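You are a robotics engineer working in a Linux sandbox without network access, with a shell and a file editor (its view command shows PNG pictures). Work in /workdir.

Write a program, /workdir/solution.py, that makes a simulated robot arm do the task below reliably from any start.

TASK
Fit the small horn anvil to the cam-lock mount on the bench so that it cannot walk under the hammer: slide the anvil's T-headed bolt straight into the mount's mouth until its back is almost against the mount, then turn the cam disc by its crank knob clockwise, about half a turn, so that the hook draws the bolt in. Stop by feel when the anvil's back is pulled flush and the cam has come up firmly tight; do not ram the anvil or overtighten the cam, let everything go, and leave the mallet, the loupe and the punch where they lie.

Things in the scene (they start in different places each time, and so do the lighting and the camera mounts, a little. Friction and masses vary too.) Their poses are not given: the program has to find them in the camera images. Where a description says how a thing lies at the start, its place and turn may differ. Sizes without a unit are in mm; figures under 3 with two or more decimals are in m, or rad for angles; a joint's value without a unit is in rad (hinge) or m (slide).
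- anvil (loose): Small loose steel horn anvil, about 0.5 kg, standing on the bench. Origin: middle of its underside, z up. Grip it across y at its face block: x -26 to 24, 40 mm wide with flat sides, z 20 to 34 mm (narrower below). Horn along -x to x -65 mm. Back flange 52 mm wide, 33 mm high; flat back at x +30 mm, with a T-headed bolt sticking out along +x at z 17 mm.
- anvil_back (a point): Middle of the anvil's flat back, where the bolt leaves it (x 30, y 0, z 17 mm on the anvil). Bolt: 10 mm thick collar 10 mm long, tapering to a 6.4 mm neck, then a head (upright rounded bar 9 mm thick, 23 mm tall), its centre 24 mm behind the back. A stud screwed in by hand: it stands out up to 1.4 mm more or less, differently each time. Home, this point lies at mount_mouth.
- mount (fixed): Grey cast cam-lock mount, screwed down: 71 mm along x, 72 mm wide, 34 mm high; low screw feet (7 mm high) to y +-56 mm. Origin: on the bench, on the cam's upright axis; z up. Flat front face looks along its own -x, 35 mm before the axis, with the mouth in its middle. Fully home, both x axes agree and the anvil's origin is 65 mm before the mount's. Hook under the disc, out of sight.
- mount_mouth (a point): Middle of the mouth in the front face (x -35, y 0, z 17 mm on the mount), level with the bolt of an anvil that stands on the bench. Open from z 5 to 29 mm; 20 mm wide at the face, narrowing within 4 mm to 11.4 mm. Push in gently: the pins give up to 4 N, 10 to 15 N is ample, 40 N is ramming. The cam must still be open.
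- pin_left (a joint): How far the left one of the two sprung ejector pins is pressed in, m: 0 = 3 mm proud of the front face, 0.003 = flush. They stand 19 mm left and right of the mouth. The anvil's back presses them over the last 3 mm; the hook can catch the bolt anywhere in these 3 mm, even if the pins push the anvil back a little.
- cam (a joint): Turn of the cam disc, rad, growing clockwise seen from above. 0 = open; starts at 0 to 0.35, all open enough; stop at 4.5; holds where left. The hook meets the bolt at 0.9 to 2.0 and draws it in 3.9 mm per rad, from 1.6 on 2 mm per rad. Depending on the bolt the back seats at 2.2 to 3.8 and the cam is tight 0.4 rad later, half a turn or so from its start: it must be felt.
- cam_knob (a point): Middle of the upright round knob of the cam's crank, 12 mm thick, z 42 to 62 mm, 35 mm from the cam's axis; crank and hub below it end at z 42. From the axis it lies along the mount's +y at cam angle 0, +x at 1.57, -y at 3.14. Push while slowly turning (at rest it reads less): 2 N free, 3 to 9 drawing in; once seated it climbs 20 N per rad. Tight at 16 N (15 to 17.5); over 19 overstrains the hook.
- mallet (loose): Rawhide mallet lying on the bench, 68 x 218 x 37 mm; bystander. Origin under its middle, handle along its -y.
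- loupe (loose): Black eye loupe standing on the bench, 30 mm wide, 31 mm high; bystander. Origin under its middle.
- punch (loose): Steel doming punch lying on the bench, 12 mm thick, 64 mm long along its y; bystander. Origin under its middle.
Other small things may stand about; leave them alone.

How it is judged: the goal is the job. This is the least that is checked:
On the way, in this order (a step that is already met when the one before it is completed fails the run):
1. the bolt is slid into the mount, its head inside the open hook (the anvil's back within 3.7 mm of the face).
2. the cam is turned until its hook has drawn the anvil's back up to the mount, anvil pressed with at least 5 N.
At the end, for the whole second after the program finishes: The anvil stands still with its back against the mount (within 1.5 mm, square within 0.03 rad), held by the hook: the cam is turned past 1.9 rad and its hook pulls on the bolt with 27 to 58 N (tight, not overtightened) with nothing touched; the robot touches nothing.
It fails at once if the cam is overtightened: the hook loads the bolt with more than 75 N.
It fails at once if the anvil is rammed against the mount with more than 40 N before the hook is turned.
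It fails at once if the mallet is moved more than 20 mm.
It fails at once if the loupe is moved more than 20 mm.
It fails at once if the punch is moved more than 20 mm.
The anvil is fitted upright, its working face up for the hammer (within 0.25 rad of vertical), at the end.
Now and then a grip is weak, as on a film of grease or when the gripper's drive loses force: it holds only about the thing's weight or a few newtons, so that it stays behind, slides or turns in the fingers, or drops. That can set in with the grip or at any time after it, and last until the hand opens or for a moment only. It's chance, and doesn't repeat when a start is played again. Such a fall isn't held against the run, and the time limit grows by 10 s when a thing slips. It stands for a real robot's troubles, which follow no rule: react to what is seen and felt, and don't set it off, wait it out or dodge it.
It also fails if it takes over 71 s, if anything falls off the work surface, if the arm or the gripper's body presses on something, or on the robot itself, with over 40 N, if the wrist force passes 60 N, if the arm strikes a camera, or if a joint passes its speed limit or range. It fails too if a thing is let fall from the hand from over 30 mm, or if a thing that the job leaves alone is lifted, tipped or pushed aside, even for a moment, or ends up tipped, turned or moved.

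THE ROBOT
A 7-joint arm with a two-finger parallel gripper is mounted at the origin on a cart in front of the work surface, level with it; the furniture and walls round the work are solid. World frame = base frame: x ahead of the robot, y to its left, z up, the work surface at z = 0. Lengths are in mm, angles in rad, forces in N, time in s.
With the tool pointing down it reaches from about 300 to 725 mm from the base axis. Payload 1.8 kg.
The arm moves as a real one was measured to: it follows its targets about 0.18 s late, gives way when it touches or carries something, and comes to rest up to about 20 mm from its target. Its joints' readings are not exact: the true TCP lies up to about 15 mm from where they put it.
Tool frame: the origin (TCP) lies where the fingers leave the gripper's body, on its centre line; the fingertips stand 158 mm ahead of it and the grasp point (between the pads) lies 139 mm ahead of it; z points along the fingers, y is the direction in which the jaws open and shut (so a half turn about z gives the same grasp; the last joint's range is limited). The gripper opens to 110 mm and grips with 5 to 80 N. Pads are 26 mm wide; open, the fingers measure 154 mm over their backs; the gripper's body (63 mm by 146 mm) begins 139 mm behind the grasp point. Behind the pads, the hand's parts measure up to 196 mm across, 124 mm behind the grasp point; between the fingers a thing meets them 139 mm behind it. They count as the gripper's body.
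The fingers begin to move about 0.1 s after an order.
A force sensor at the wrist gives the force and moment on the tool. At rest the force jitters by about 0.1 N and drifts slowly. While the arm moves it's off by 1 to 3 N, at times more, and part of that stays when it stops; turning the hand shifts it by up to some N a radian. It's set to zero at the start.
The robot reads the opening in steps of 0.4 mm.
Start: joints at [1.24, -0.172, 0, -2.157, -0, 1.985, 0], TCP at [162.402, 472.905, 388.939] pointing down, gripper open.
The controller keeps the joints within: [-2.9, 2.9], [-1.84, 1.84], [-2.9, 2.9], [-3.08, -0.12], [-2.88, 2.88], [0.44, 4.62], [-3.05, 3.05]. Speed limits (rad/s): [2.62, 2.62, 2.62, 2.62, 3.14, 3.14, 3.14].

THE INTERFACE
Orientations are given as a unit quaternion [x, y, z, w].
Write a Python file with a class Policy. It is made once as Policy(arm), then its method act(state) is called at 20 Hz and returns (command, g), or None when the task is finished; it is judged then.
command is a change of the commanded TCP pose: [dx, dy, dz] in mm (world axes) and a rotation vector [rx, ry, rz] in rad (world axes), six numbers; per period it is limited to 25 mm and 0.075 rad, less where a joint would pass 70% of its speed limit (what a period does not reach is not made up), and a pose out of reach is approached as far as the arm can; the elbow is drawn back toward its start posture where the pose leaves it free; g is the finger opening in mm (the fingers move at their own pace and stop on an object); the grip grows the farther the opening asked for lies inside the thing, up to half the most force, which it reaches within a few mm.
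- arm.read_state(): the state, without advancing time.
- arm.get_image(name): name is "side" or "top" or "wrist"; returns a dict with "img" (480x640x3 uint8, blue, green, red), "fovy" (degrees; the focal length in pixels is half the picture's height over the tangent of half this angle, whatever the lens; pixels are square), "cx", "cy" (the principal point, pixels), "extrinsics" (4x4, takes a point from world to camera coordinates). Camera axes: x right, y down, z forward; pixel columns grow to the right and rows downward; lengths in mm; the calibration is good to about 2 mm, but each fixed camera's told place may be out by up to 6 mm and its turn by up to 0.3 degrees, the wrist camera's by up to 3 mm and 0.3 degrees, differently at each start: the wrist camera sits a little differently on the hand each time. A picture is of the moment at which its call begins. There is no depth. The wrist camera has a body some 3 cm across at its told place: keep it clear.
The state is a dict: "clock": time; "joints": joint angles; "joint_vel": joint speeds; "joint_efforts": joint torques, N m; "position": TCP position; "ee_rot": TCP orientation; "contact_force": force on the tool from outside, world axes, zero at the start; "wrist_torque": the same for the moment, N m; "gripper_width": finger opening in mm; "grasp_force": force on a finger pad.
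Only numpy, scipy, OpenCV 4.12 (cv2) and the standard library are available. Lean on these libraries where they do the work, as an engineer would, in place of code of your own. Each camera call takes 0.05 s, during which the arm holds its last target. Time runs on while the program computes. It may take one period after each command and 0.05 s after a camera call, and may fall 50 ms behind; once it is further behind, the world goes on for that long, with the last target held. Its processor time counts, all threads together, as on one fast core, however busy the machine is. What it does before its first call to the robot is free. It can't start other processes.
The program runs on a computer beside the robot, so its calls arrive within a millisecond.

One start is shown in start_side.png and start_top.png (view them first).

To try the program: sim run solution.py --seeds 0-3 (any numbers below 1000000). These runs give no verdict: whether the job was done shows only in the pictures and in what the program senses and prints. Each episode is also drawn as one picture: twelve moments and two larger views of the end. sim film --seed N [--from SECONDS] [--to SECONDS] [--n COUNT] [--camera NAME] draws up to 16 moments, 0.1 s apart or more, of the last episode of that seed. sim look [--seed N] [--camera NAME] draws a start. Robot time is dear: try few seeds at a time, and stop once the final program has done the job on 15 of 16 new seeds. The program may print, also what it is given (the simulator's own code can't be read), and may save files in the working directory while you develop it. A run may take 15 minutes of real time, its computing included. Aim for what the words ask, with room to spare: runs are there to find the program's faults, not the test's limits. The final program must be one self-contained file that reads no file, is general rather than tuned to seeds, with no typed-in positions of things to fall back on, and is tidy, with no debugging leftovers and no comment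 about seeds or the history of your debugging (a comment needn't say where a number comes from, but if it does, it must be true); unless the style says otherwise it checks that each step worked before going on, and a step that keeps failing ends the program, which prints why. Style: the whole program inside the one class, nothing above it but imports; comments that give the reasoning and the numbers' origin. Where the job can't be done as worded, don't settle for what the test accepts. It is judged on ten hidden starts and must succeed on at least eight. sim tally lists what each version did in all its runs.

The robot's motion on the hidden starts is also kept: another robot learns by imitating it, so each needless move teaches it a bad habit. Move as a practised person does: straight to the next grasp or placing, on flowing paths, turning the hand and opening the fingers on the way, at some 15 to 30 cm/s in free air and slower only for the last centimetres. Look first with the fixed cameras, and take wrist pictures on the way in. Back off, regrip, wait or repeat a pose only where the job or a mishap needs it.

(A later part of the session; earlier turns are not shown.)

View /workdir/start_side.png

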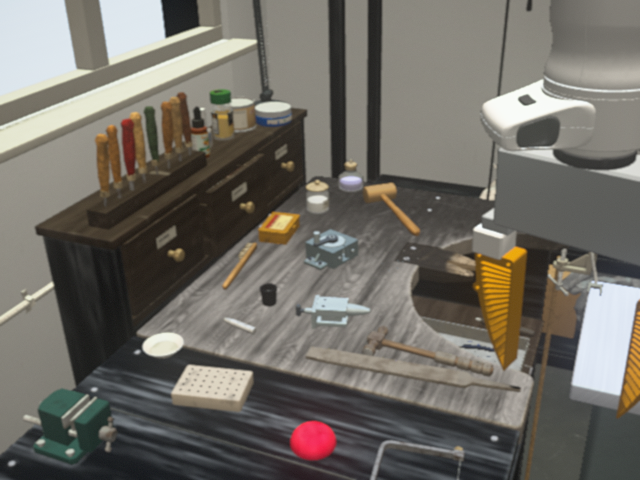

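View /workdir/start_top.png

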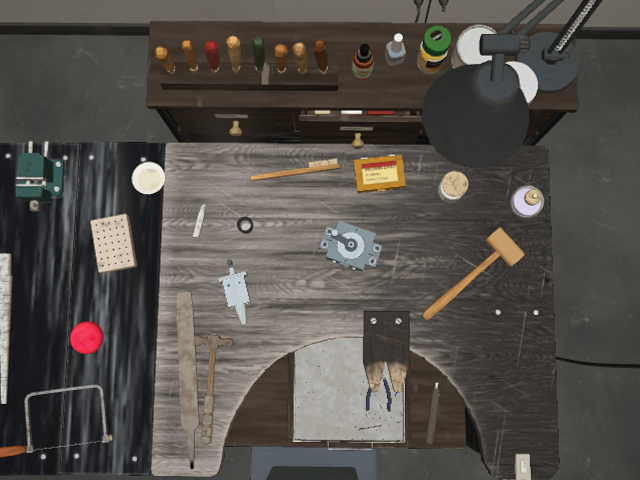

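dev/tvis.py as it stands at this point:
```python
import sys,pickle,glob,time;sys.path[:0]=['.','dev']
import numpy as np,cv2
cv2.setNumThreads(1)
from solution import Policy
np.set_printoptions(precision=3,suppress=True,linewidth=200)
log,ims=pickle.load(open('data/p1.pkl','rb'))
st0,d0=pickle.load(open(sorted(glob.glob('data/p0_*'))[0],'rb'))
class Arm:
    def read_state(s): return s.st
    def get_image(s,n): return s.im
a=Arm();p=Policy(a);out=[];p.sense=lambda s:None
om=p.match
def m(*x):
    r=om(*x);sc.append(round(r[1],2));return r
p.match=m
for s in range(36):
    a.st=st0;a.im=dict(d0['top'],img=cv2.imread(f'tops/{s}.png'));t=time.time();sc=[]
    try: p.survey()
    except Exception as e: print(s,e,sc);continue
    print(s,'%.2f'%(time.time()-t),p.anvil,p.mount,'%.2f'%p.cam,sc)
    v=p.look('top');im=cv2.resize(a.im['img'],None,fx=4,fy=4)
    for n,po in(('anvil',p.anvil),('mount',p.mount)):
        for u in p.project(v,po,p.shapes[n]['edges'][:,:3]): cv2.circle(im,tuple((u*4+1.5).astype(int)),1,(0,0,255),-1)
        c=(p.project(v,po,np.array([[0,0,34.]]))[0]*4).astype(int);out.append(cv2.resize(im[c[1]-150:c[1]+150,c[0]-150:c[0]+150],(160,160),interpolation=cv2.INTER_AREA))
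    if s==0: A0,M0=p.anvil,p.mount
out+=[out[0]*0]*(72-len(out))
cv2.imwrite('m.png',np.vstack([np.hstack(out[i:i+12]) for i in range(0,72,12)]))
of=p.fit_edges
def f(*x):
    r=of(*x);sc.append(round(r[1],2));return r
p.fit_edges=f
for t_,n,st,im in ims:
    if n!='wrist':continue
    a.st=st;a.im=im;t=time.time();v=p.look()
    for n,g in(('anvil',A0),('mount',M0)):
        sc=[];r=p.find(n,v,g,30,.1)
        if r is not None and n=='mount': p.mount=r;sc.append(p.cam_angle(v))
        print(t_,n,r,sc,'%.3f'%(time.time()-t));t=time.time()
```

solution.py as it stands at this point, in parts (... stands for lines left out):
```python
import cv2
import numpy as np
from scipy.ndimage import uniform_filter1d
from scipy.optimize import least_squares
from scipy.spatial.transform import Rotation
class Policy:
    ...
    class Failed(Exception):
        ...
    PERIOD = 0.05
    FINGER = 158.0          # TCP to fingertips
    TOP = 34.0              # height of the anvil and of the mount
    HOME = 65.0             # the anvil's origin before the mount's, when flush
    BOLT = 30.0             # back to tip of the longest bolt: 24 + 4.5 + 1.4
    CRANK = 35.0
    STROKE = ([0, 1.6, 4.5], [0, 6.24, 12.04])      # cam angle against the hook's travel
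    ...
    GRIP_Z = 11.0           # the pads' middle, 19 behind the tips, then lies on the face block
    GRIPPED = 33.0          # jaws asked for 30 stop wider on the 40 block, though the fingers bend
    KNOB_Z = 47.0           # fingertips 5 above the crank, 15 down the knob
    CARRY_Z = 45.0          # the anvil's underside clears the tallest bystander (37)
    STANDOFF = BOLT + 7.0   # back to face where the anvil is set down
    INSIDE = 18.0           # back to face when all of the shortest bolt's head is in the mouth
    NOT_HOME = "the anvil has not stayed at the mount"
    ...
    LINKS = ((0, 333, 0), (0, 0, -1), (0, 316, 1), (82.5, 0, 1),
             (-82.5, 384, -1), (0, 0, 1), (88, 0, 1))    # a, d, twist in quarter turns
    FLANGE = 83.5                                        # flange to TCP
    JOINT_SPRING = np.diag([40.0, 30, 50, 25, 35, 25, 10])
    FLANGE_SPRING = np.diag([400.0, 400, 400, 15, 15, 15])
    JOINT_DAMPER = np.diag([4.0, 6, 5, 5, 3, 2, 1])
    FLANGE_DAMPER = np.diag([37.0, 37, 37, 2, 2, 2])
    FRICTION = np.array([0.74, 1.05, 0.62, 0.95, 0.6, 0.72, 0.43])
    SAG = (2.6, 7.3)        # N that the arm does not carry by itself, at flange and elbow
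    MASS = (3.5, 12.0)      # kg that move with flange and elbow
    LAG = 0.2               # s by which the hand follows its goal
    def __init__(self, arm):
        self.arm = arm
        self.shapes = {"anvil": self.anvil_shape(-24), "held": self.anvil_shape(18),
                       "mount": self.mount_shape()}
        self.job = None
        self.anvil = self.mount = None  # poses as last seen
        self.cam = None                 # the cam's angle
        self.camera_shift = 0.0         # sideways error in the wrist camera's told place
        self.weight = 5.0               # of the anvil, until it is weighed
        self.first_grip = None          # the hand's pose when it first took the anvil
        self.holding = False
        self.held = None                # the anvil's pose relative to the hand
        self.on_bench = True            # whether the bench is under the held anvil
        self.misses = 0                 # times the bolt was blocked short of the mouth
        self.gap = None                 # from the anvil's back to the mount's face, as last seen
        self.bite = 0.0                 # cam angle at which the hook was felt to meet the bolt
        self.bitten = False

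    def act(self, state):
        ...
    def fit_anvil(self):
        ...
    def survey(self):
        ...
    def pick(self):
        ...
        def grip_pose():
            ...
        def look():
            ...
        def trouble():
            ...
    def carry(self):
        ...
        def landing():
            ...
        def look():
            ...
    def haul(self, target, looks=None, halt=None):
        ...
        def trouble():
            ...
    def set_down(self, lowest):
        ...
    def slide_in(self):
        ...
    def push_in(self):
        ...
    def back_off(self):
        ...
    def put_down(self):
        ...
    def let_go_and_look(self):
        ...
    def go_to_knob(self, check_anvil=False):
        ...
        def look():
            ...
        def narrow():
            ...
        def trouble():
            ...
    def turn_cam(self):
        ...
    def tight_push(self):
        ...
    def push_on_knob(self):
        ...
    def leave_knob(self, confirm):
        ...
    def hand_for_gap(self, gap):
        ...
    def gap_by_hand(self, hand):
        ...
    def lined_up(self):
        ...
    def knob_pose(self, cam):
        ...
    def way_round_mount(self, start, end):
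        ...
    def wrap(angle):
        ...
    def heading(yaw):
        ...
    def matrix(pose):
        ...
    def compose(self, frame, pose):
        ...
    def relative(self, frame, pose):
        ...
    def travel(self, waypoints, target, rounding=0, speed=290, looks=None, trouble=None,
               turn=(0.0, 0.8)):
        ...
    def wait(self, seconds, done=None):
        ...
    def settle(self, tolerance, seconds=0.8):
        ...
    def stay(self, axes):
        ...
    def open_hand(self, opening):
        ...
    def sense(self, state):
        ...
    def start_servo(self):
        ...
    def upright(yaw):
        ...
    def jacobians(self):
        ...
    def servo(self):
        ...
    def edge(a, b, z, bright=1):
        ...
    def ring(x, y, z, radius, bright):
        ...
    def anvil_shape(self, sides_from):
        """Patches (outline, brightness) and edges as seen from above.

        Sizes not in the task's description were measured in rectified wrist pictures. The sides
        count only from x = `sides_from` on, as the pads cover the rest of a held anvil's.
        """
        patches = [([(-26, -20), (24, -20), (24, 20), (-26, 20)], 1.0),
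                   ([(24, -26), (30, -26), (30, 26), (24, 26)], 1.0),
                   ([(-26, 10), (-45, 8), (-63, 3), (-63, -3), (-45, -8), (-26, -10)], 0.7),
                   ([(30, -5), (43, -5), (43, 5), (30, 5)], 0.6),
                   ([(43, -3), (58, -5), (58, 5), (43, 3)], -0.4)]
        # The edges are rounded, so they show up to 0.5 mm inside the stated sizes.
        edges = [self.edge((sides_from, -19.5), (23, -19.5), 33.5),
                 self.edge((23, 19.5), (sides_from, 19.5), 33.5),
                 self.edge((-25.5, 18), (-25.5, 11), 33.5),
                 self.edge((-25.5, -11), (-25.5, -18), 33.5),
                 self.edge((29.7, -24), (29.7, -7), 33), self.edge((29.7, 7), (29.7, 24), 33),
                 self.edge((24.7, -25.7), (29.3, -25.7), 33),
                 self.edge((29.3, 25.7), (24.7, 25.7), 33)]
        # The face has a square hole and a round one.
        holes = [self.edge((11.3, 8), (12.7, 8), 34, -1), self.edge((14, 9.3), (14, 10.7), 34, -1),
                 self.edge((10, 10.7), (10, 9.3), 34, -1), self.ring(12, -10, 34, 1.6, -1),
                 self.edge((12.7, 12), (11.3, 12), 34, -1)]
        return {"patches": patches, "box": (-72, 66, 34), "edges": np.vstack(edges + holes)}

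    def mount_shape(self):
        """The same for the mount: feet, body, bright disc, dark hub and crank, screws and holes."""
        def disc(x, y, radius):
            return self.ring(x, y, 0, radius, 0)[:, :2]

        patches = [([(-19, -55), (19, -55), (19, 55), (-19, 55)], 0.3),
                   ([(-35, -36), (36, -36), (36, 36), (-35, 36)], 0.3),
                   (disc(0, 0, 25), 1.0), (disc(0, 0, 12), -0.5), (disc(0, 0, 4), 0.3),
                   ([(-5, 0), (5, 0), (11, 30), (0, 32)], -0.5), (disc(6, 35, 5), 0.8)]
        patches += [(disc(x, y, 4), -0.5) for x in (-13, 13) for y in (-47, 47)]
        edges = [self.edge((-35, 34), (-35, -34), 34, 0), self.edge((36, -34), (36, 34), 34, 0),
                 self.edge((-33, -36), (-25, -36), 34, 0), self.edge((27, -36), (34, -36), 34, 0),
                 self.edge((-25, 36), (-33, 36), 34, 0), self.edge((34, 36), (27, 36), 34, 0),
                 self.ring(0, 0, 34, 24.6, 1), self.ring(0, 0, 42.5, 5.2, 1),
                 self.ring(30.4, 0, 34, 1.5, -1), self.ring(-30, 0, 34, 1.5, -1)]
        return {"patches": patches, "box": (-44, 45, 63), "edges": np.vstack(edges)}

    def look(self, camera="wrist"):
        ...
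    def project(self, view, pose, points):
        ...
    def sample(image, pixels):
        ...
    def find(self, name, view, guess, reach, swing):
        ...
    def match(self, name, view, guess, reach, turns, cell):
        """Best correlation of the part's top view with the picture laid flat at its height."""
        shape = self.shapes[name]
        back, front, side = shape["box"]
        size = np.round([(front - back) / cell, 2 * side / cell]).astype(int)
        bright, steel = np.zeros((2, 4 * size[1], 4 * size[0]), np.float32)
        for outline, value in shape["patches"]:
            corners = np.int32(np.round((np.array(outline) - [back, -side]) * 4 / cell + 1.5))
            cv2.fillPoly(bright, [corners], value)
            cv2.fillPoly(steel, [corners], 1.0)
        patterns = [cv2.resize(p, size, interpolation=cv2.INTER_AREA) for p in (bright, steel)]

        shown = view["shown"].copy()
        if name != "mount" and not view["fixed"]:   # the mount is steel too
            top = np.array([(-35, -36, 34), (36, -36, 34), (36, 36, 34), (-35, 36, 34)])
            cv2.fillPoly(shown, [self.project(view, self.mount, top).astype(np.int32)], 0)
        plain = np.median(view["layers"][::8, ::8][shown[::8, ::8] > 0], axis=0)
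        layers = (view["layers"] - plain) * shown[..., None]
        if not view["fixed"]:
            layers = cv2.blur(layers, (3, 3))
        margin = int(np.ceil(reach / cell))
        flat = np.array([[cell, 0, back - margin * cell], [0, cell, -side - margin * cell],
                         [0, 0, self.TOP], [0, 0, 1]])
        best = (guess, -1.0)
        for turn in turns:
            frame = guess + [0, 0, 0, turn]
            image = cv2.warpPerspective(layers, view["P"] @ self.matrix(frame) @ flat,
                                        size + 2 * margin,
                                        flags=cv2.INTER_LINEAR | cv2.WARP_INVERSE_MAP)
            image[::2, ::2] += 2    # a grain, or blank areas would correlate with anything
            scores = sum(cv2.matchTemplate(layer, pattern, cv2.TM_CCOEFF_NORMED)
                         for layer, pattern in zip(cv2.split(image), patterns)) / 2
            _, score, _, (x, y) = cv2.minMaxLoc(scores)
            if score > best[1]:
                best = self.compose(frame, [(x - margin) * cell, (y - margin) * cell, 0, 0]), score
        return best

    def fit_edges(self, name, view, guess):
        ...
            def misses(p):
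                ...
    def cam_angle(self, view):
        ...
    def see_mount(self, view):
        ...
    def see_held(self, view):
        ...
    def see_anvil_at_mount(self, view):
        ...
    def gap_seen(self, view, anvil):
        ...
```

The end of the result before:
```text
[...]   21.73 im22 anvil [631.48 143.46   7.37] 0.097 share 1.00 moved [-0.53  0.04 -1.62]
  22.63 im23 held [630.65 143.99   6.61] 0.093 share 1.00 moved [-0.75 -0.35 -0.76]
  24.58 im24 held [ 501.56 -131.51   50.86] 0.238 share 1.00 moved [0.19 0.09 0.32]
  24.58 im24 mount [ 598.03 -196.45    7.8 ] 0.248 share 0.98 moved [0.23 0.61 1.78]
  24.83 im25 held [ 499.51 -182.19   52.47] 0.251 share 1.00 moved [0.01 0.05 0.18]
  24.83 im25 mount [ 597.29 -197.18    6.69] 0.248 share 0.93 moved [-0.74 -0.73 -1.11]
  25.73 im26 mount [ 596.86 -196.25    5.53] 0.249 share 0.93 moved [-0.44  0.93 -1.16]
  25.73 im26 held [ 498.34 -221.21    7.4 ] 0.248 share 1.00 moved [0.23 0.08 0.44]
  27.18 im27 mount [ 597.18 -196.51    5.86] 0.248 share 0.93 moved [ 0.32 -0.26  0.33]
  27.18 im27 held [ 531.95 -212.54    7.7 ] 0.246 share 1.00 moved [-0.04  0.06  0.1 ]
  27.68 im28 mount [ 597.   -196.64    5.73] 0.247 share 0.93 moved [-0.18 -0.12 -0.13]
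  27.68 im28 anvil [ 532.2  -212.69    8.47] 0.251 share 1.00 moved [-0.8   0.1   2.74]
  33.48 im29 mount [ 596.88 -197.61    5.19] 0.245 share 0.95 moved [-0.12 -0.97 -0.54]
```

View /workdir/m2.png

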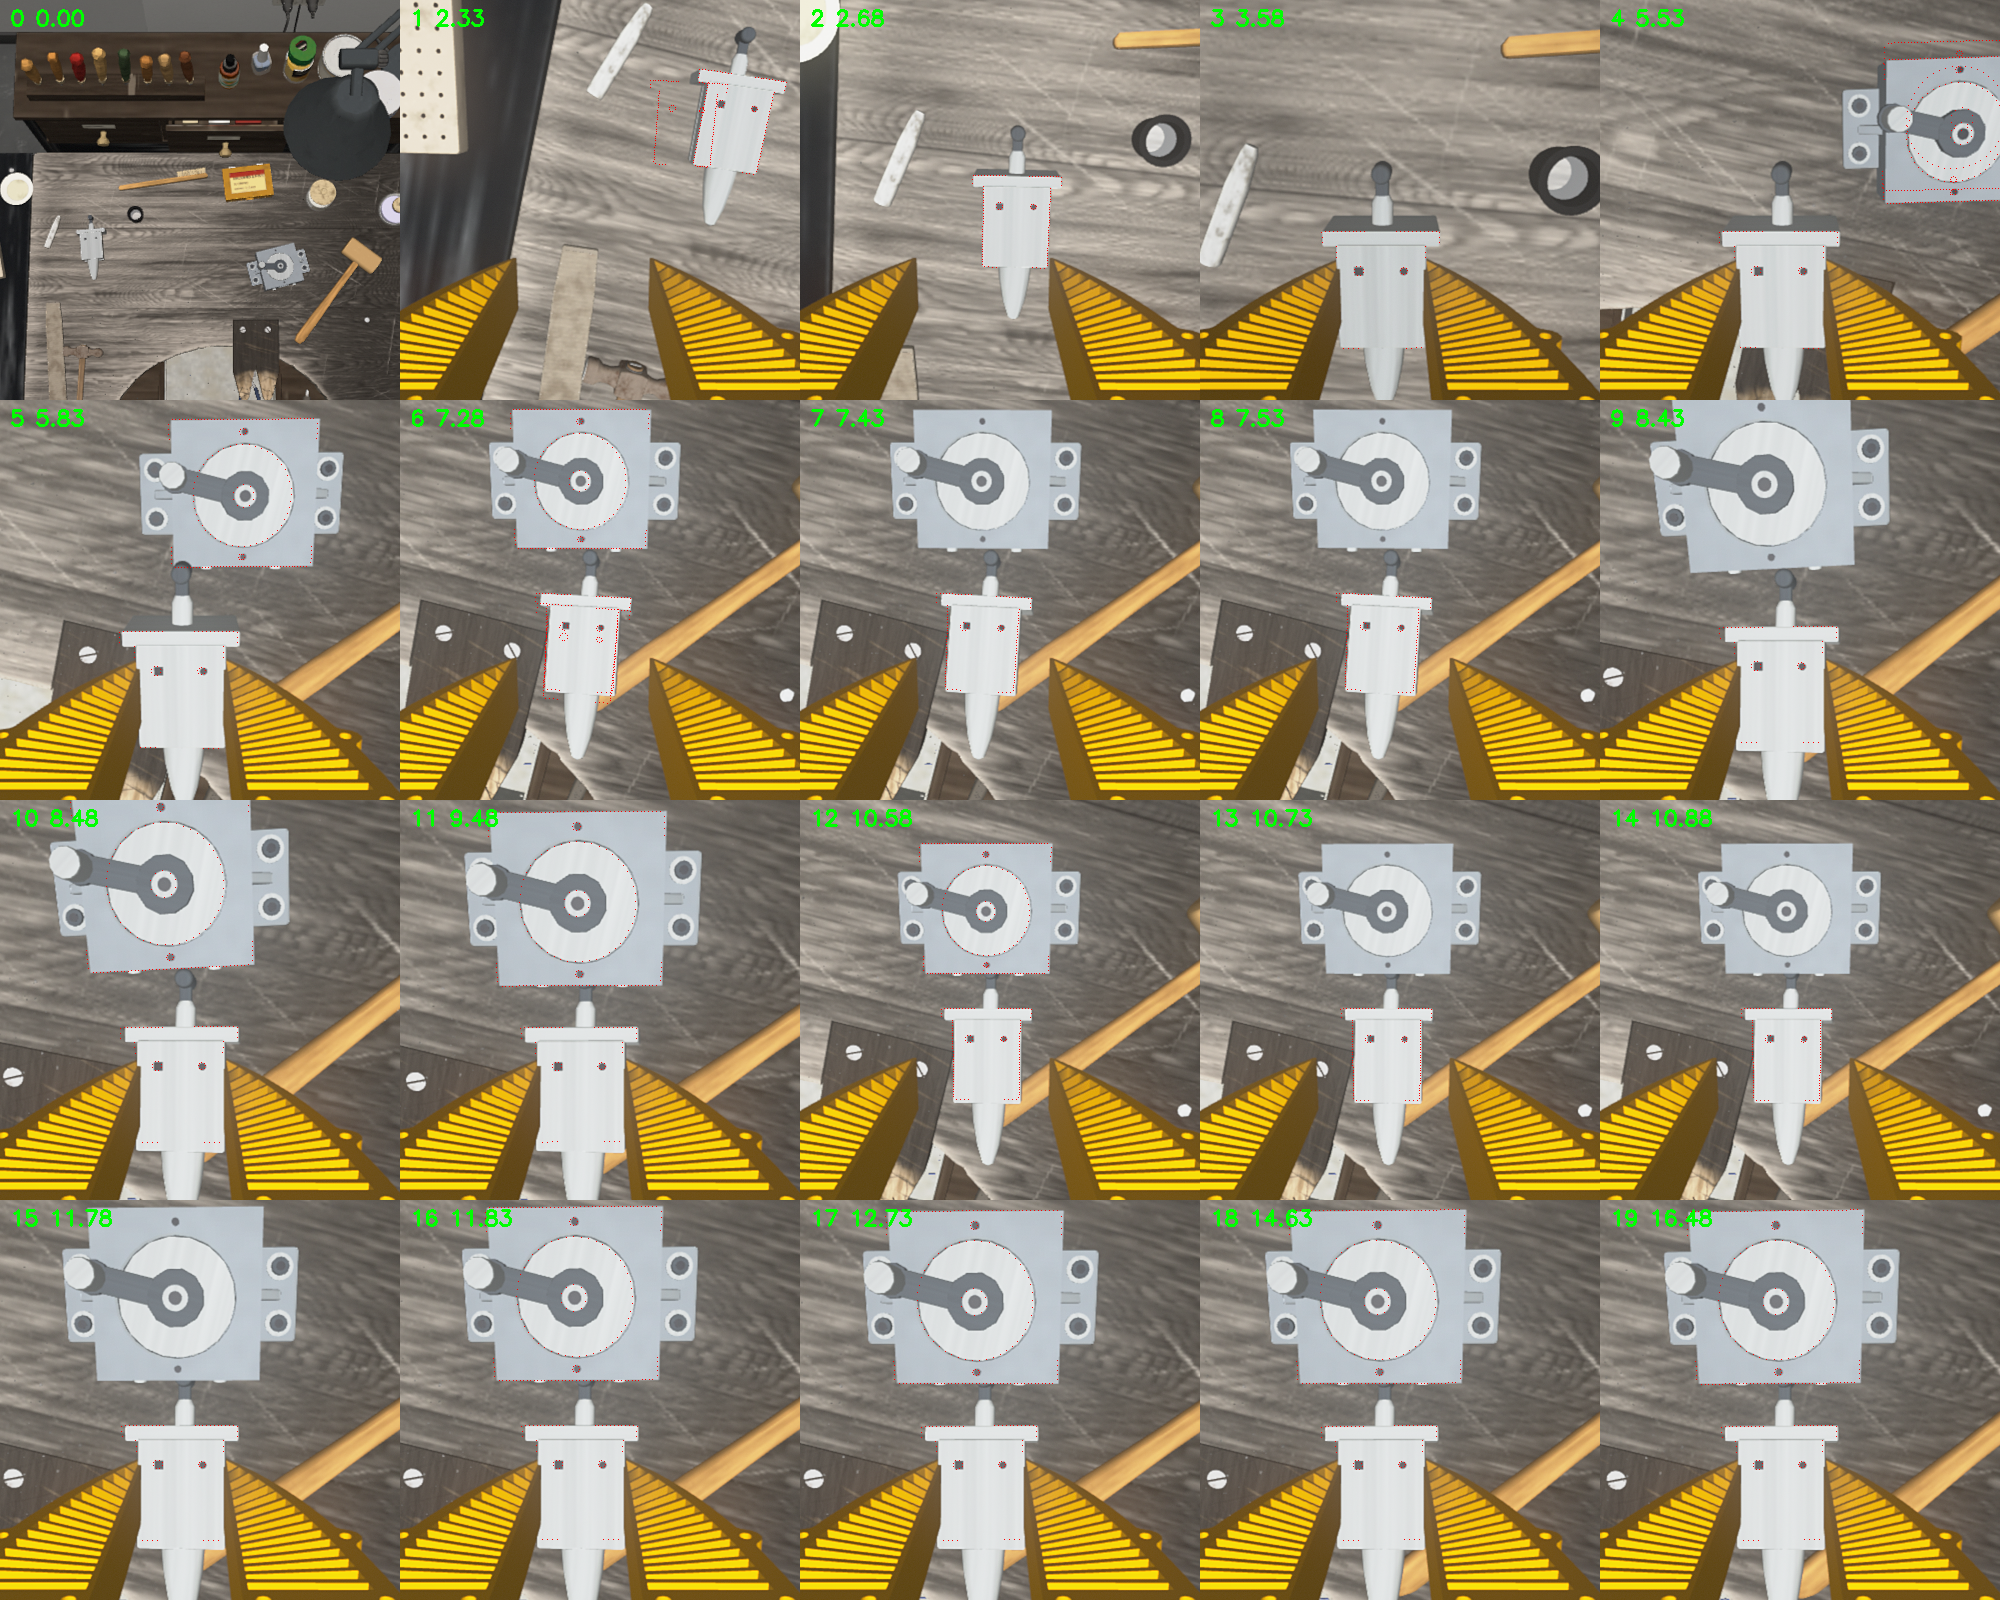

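```bash
cd /workdir && sim tally | tail -3; python3 - <<'P'
import pickle,cv2,numpy as np
L,I,E=pickle.load(open('/workdir/data/s103.pkl','rb'))
a=[I[k][2]['img'] for k in (6,26,28)]
L,I,E=pickle.load(open('/workdir/data/s101.pkl','rb'))
b=[I[k][2]['img'] for k in (0,6,9)]
cv2.imwrite('/workdir/m3.png',np.vstack([np.hstack(a),np.hstack(b)]))
P
python3 dev/show.py 101 | head -62
```

View /workdir/m3.png

View /workdir/pics/film_40_103.png

```text
version 27, dev/logged.py: 1 runs, on seeds 1; peak wrist force 51 N, highest fall 0 mm, largest shift of a thing to be left alone 0 mm
version 28, dev/logged.py: 4 runs, on seeds 100-103; peak wrist force 15 N, highest fall 2 mm, largest shift of a thing to be left alone 17 mm
The program as it stands hasn't run.
0.38 pick/travel [162.17 472.24 226.4    1.24] held None
3.28 pick/settle/wait [586.61  46.6   27.03  -0.23] held None
3.43 pick/wait [586.65  47.28  22.18  -0.23] held None
3.73 carry/haul/travel [586.13  48.73  21.4   -0.23] held [ -1.17   0.   -13.71  -0.  ]
5.88 let_go_and_look/open_hand/wait [ 510.54 -224.39   35.81    0.33] held [ -0.99   0.16 -13.19  -0.  ]
6.08 let_go_and_look/travel [ 509.64 -223.51   31.61    0.33] held [ -0.99   0.16 -13.19  -0.  ]
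6.78 let_go_and_look/wait [ 511.34 -224.18   82.71    0.33] held [ -0.99   0.16 -13.19  -0.  ]
6.98 let_go_and_look [ 511.73 -224.44   87.89    0.33] held [ -0.99   0.16 -13.19  -0.  ]
7.03 pick/travel [ 511.78 -224.32   87.89    0.33] held [ -0.99   0.16 -13.19  -0.  ]
7.73 pick/settle/wait [ 515.67 -222.85   32.16    0.29] held [ -0.99   0.16 -13.19  -0.  ]
7.83 pick/wait [ 515.64 -222.88   28.98    0.29] held [ -0.99   0.16 -13.19  -0.  ]
8.18 slide_in/push_in [ 515.85 -221.45   28.12    0.29] held [  1.23  -0.05 -17.12   0.  ]
9.18 let_go_and_look/open_hand/wait [ 522.86 -217.65   29.19    0.33] held [  1.19  -0.06 -17.16   0.  ]
9.38 let_go_and_look/travel [ 522.47 -218.7    27.49    0.33] held [  1.19  -0.06 -17.16   0.  ]
10.08 let_go_and_look/wait [ 524.09 -217.64   90.48    0.33] held [  1.19  -0.06 -17.16   0.  ]
10.28 let_go_and_look [ 524.29 -217.46   96.4     0.33] held [  1.19  -0.06 -17.16   0.  ]
10.33 pick/travel [ 524.25 -217.37   96.37    0.33] held [  1.19  -0.06 -17.16   0.  ]
11.08 pick/settle/wait [ 514.2  -222.93   29.59    0.33] held [  1.19  -0.06 -17.16   0.  ]
11.23 pick/wait [ 512.83 -223.47   24.47    0.33] held [  1.19  -0.06 -17.16   0.  ]
11.58 slide_in/push_in [ 512.72 -222.34   23.83    0.33] held [  2.7   -0.05 -12.86   0.  ]
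12.88 slide_in/open_hand/wait [ 536.53 -212.33   23.81    0.33] held [  2.45   0.03 -12.95  -0.  ]
13.08 go_to_knob/travel [ 536.7  -212.49   24.04    0.33] held [  2.45   0.03 -12.95  -0.  ]
14.78 go_to_knob/settle/wait [ 589.5  -156.73   58.3     1.86] held [  2.45   0.03 -12.95  -0.  ]
14.83 turn_cam/wait [ 588.04 -156.28   54.9     1.86] held [  2.45   0.03 -12.95  -0.  ]
14.93 turn_cam [ 588.58 -156.07   52.81    1.86] held [  2.45   0.03 -12.95  -0.  ]
18.23 turn_cam/open_hand/wait [ 625.12 -216.65   55.11   -0.9 ] held [  2.45   0.03 -12.95  -0.  ]
18.43 leave_knob/travel [ 623.76 -218.87   54.28   -0.89] held [  2.45   0.03 -12.95  -0.  ]
18.93 leave_knob/wait [ 625.25 -219.18   82.18   -0.88] held [  2.45   0.03 -12.95  -0.  ]
19.13  [ 624.99 -218.63   88.42   -0.88] held [  2.45   0.03 -12.95  -0.  ]
  2.48 im1 anvil [583.54  46.41 -31.81] -0.230 share 0.00 moved [  4.78 -10.09 -31.81]
  2.48 im1 anvil [586.31  50.93  12.02] -0.228 share 1.00 moved [ 0.18  2.36 12.02]
  2.83 im2 anvil [585.94  48.72  10.04] -0.227 share 1.00 moved [-0.37 -2.21 -1.97]
  3.73 im3 held [585.02  49.09   7.7 ] -0.227 share 1.00 moved [-0.94  0.25 -2.34]
  5.23 im4 held [ 492.51 -132.26   54.64] 0.240 share 1.00 moved [0.12 0.08 0.41]
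  5.23 im4 mount [ 602.69 -189.49    8.68] 0.330 share 0.94 moved [-2.68 -2.6  -1.36]
  5.53 im5 held [ 501.24 -194.25   55.2 ] 0.330 share 1.00 moved [0.   0.11 0.12]
  5.53 im5 mount [ 601.55 -190.49    7.7 ] 0.330 share 0.93 moved [-1.13 -1.01 -0.98]
  6.98 im6 mount [ 600.82 -191.73    6.82] 0.330 share 0.95 moved [-0.73 -1.24 -0.88]
  6.98 im6 anvil [ 510.96 -223.66   17.46] 0.279 share 0.00 moved [0.42 0.73 7.42]
  6.98 im6 anvil [ 517.24 -221.91   17.13] 0.291 share 0.85 moved [2.38 1.22 7.08]
  7.13 im7 anvil [ 517.27 -221.9    17.4 ] 0.289 share 0.80 moved [0.03 0.01 0.27]
  7.23 im8 anvil [ 517.24 -221.94   17.12] 0.290 share 0.80 moved [-0.03 -0.04 -0.28]
  8.13 im9 held [ 517.02 -220.86   11.07] 0.292 share 0.78 moved [ 0.03  0.21 -6.05]
  8.18 im10 mount [ 601.18 -190.26    6.75] 0.330 share 0.91 moved [ 0.36  1.47 -0.07]
  8.18 im10 held [ 517.05 -221.15   11.02] 0.292 share 0.78 moved [ 0.02 -0.04 -0.02]
  9.18 im11 mount [ 602.22 -190.24    7.26] 0.332 share 0.95 moved [1.04 0.02 0.51]
  9.18 im11 held [ 524.12 -217.18   12.03] 0.332 share 0.78 moved [-0.03 -0.02 -0.04]
  10.28 im12 mount [ 601.01 -192.26    7.11] 0.329 share 0.95 moved [-1.21 -2.02 -0.15]
  10.28 im12 anvil [ 519.57 -221.12   12.36] 0.326 share 0.00 moved [-3.3  -3.47 -4.76]
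  10.28 im12 anvil [ 514.78 -222.76   12.39] 0.327 share 1.00 moved [-3.38 -0.33 -4.72]
  10.43 im13 anvil [ 514.88 -222.77   12.67] 0.329 share 1.00 moved [ 0.1  -0.01  0.28]
  10.58 im14 anvil [ 514.76 -222.75   12.28] 0.324 share 1.00 moved [-0.12  0.02 -0.4 ]
  11.53 im15 held [ 515.29 -221.61   10.84] 0.329 share 1.00 moved [ 0.88  0.11 -1.43]
  11.58 im16 mount [ 601.15 -190.      6.5 ] 0.329 share 0.91 moved [ 0.14  2.26 -0.61]
  11.58 im16 held [ 515.27 -221.48   10.96] 0.329 share 0.95 moved [ 0.04 -0.04  0.12]
  12.88 im17 mount [ 601.54 -190.12    6.82] 0.330 share 0.95 moved [ 0.39 -0.12  0.32]
  12.88 im17 held [ 538.31 -211.63   10.89] 0.324 share 1.00 moved [-0.26 -0.   -0.1 ]
  13.38 im18 mount [ 601.43 -190.25    6.85] 0.331 share 0.95 moved [-0.11 -0.13  0.03]
  13.38 im18 anvil [ 537.86 -212.04    9.87] 0.331 share 0.94 moved [-1.14 -0.37  3.02]
  19.13 im19 mount [ 601.24 -191.85    6.9 ] 0.326 share 0.93 moved [-0.19 -1.61  0.04]
  19.13 im19 anvil [ 540.08 -212.71    8.49] 0.322 share 1.00 moved [1.37 0.28 1.59]
```

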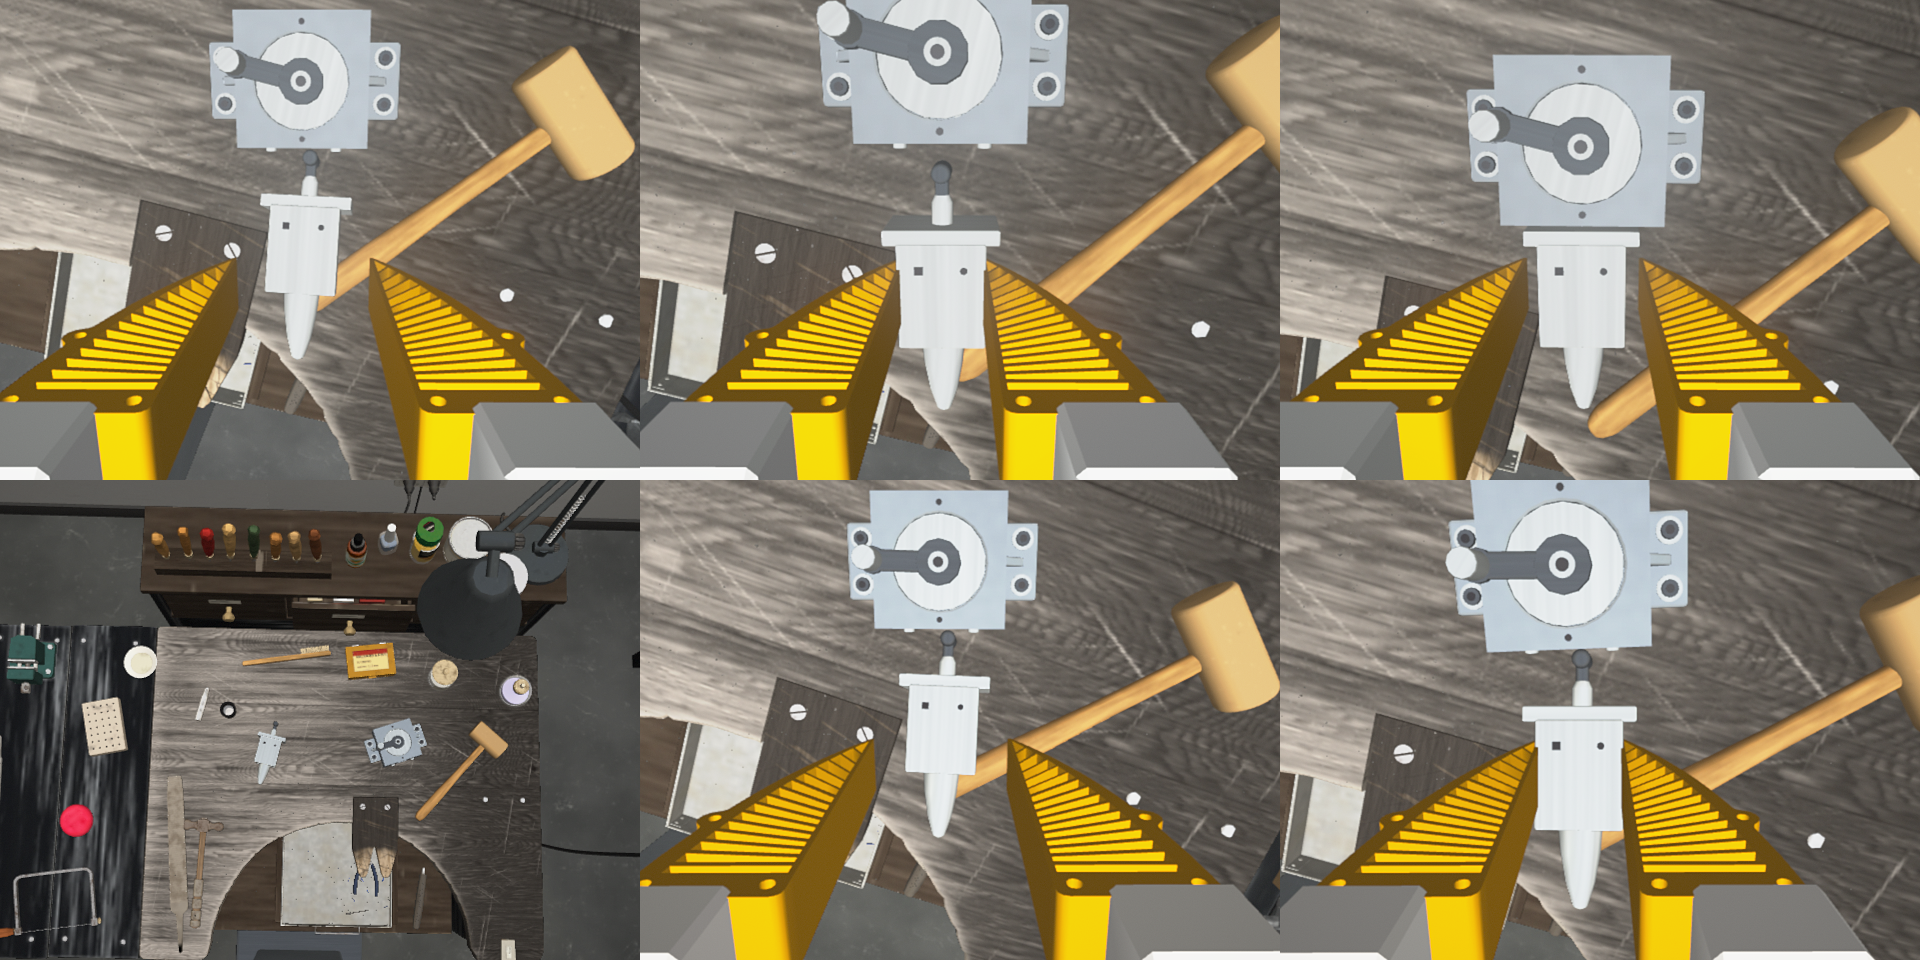

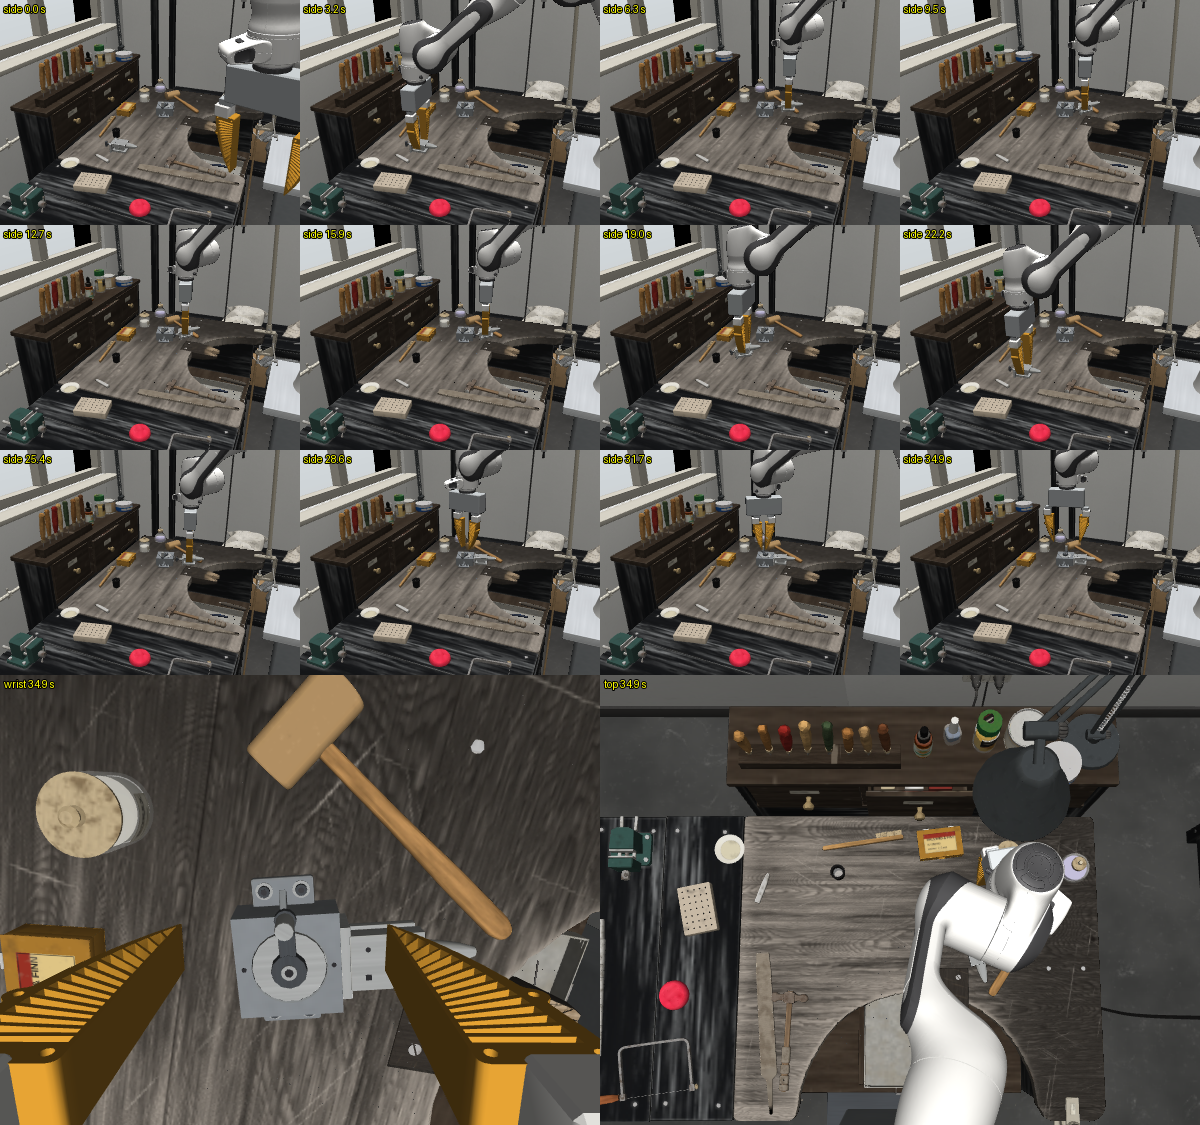

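```bash
cd /workdir && sim look --seed 200 --camera top; ls pics | tail -3; time (for s in $(seq 200 319); do f=$(sim look --seed $s --camera top | grep -o '/workdir[^ ]*png'); cp $f tops/$s.png; done); python3 - <<'P'
import sys,pickle;sys.path[:0]=['/workdir']
import numpy as np,cv2
from solution import Policy
class A:
    def read_state(s): return s.st
    def get_image(s,n): return s.im
a=A();p=Policy(a);p.sense=lambda s:None;out=[]
for s in ('103','101','35full'):
    L,I,E=pickle.load(open('/workdir/data/s%s.pkl'%s,'rb'));_,a.st,a.im=I[0];v=p.look('top')
    flat=np.array([[0,-.8,820],[-.8,0,350],[0,0,12],[0,0,1]])
    H=v['P']@flat
    out.append(cv2.warpPerspective(a.im['img'],H,(1000,520),flags=cv2.INTER_CUBIC|cv2.WARP_INVERSE_MAP))
im=np.vstack(out)
for x in range(0,1000,125): cv2.line(im,(x,0),(x,12),(0,255,0),1)
cv2.imwrite('/workdir/m3.png',im)
P
```

View /workdir/m3.png

```text
picture: /workdir/pics/look_44.png
look_9.png
part_0_1.png
part_1_6.png

real	4m52.171s
user	0m3.445s
sys	0m0.869s
```

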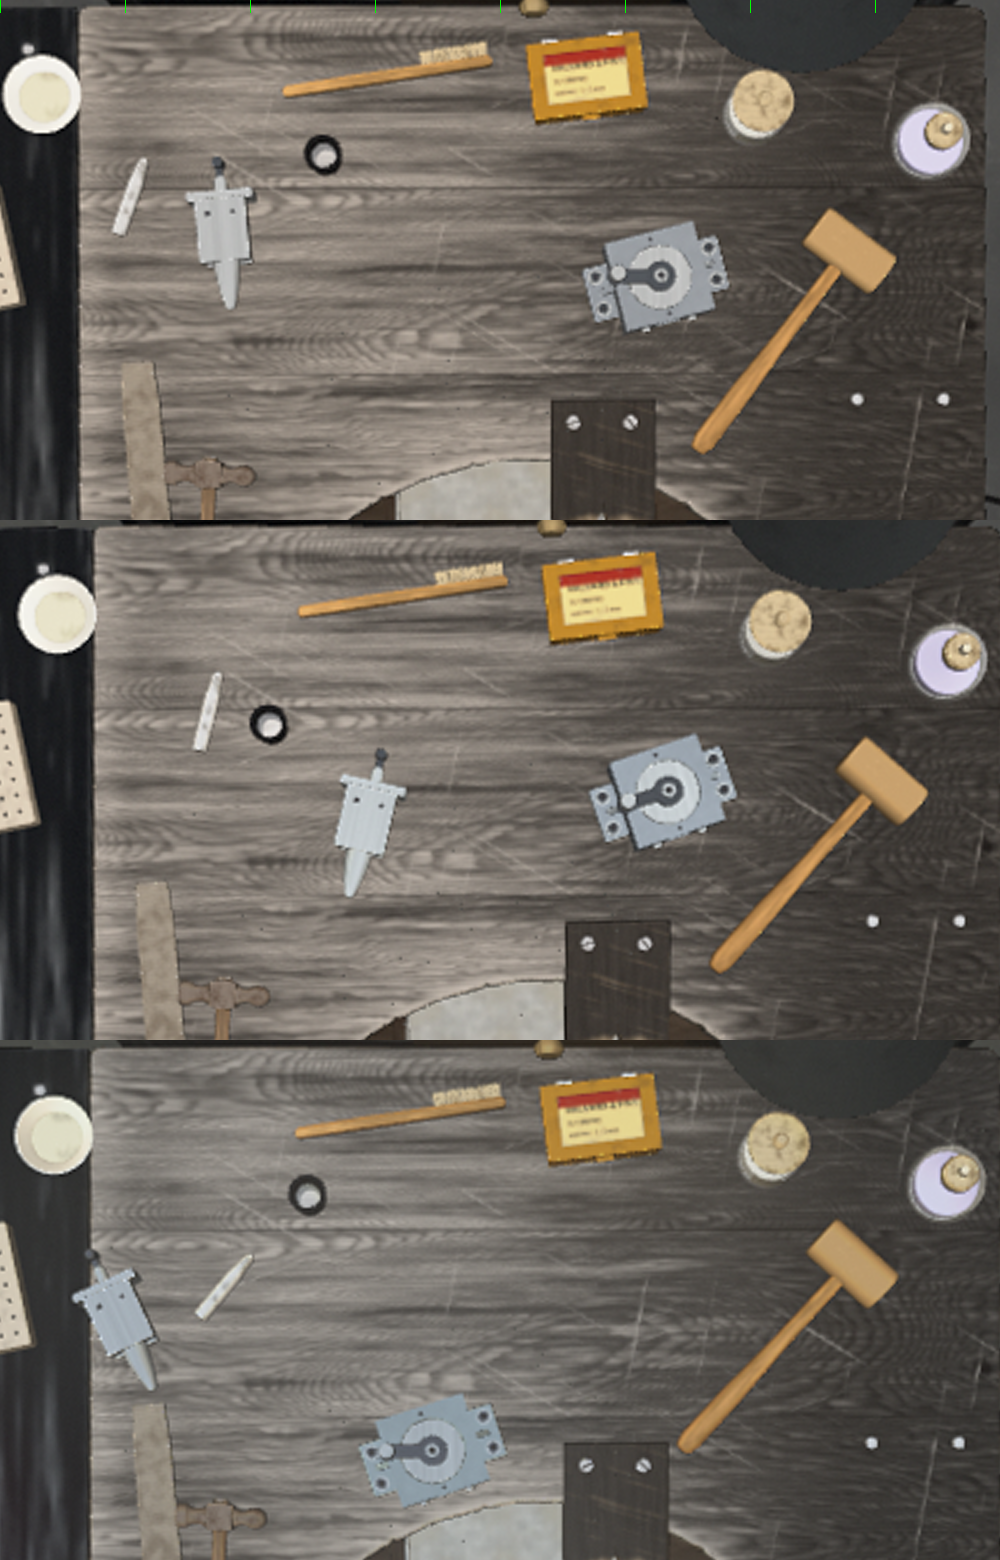

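```bash
cd /workdir && python3 - <<'P'
s=open('solution.py').read()
def rep(a,b):
    global s
    assert s.count(a)==1,(s.count(a),a)
    s=s.replace(a,b)
rep('''                       "mount": self.mount_shape()}
''','''                       "mount": self.mount_shape(), **self.bystander_shapes()}
''')
rep('''        return {"patches": patches, "box": (-72, 66, 34), "edges": np.vstack(edges + holes)}
''','''        return {"patches": patches, "box": (-72, 66, 34), "height": self.TOP, "blue": 1,
                "edges": np.vstack(edges + holes)}
''')
rep('''        return {"patches": patches, "box": (-44, 45, 63), "edges": np.vstack(edges)}
''','''        return {"patches": patches, "box": (-44, 45, 63), "height": self.TOP, "blue": 1,
                "edges": np.vstack(edges)}

    def bystander_shapes(self):
        """Top views, each lying along its x, and discs (x, y, radius) that cover them."""
        head = [(72, -34), (109, -34), (109, 34), (72, 34)]
        handle = [(-109, -8.5), (-70, -8.5), (72, -5), (72, 5), (-70, 8.5), (-109, 8.5)]
        rim, lens = (self.ring(0, 0, 0, radius, 0)[:, :2] for radius in (15, 9))
        return {
            "mallet": {"patches": [(head, 1.0), (handle, 0.8)], "box": (-120, 120, 44),
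                       "height": 15, "blue": -1,
                       "discs": [(x, 0, 8.5) for x in range(-101, 72, 8)]
                       + [(90, y, 22) for y in (-22, 0, 22)]},
            "loupe": {"patches": [(rim, -1.0), (lens, 0.3)], "box": (-24, 24, 24),
                      "height": 25, "blue": 1, "discs": [(0, 0, 15)]},
            "punch": {"patches": [([(-32, -5), (32, -5), (32, 5), (-32, 5)], 1.0)],
                      "box": (-45, 45, 18), "height": 8, "blue": 1,
                      "discs": [(x, 0, 6) for x in range(-27, 28, 6)]}}
''')
rep('''        bright, steel = np.zeros(''','''        bright, blue = np.zeros(''')
rep('''cv2.fillPoly(steel, [corners], 1.0)''','''cv2.fillPoly(blue, [corners], shape["blue"])''')
rep('''for p in (bright, steel)]''','''for p in (bright, blue)]''')
rep('''[0, 0, self.TOP], [0, 0, 1]])''','''[0, 0, shape["height"]], [0, 0, 1]])''')
open('solution.py','w').write(s)
P
cat > dev/bys.py <<'P'
import sys,pickle,glob,time;sys.path[:0]=['.','dev']
import numpy as np,cv2
cv2.setNumThreads(1)
from solution import Policy
np.set_printoptions(precision=2,suppress=True,linewidth=200)
st0,d0=pickle.load(open(sorted(glob.glob('data/p0_*'))[0],'rb'))
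class Arm:
    def read_state(s): return s.st
    def get_image(s,n): return s.im
a=Arm();p=Policy(a);out=[];p.sense=lambda s:None
om=p.match
def m(*x):
    r=om(*x);sc.append(round(r[1],2));return r
p.match=m;Rr={}
for s in list(range(36))+list(range(200,320)):
    a.st=st0;a.im=dict(d0['top'],img=cv2.imread(f'tops/{s}.png'));v=p.look('top');r={}
    for n in('anvil','mount','mallet','loupe','punch'):
        sc=[];t=time.time();r[n]=(p.find(n,v,np.array([450.,0,0,0]),400,np.pi),sc[-1],time.time()-t)
    Rr[s]=r
pickle.dump(Rr,open('data/bys.pkl','wb'))
for n in('anvil','mount','mallet','loupe','punch'):
    P=np.array([r[n][0] for r in Rr.values() if r[n][0] is not None]);S=np.array([r[n][1] for r in Rr.values()])
    print(n,len(P),'score',np.sort(S)[:6],np.median(S),'min',P.min(0),'max',P.max(0),'t %.2f'%np.mean([r[n][2] for r in Rr.values()]))
im=np.full((700,1100,3),255,np.uint8)
for n,c in zip(('anvil','mount','mallet','loupe','punch'),((200,0,0),(0,150,0),(0,120,255),(0,0,0),(200,0,200))):
    for r in Rr.values():
        q=r[n][0]
        if q is None: continue
        f=lambda x:(int(450-x[1]),int(900-x[0]));cv2.circle(im,f(q),3,c,-1)
        if n!='loupe': cv2.line(im,f(q),f(p.compose(q,[{'mallet':-109,'mount':-100}.get(n,25),0,0,0])),c,1)
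cv2.imwrite('m3.png',im)
P
python3 dev/bys.py
```

View /workdir/m3.png

```text
anvil 154 score [0.53 0.55 0.58 0.64 0.66 0.72] 0.905 min [450.71  25.59   0.    -0.99] max [677.63 310.58   0.     0.76] t 0.14
mount 156 score [0.78 0.78 0.79 0.79 0.79 0.79] 0.83 min [ 481.5  -201.06    0.     -0.41] max [698.15 148.5    0.     0.35] t 0.14
mallet 86 score [0.52 0.52 0.52 0.52 0.53 0.53] 0.55 min [ 480.96 -325.2     0.     -2.97] max [777.36 436.54   0.     0.87] t 0.18
loupe 156 score [0.67 0.77 0.77 0.78 0.78 0.78] 0.87 min [557.12  38.99   0.    -3.26] max [787.49 243.68   0.     3.09] t 0.11
punch 156 score [0.59 0.62 0.62 0.67 0.68 0.68] 0.82 min [ 293.71 -233.66    0.     -3.26] max [853.5  321.     0.     3.03] t 0.11
```

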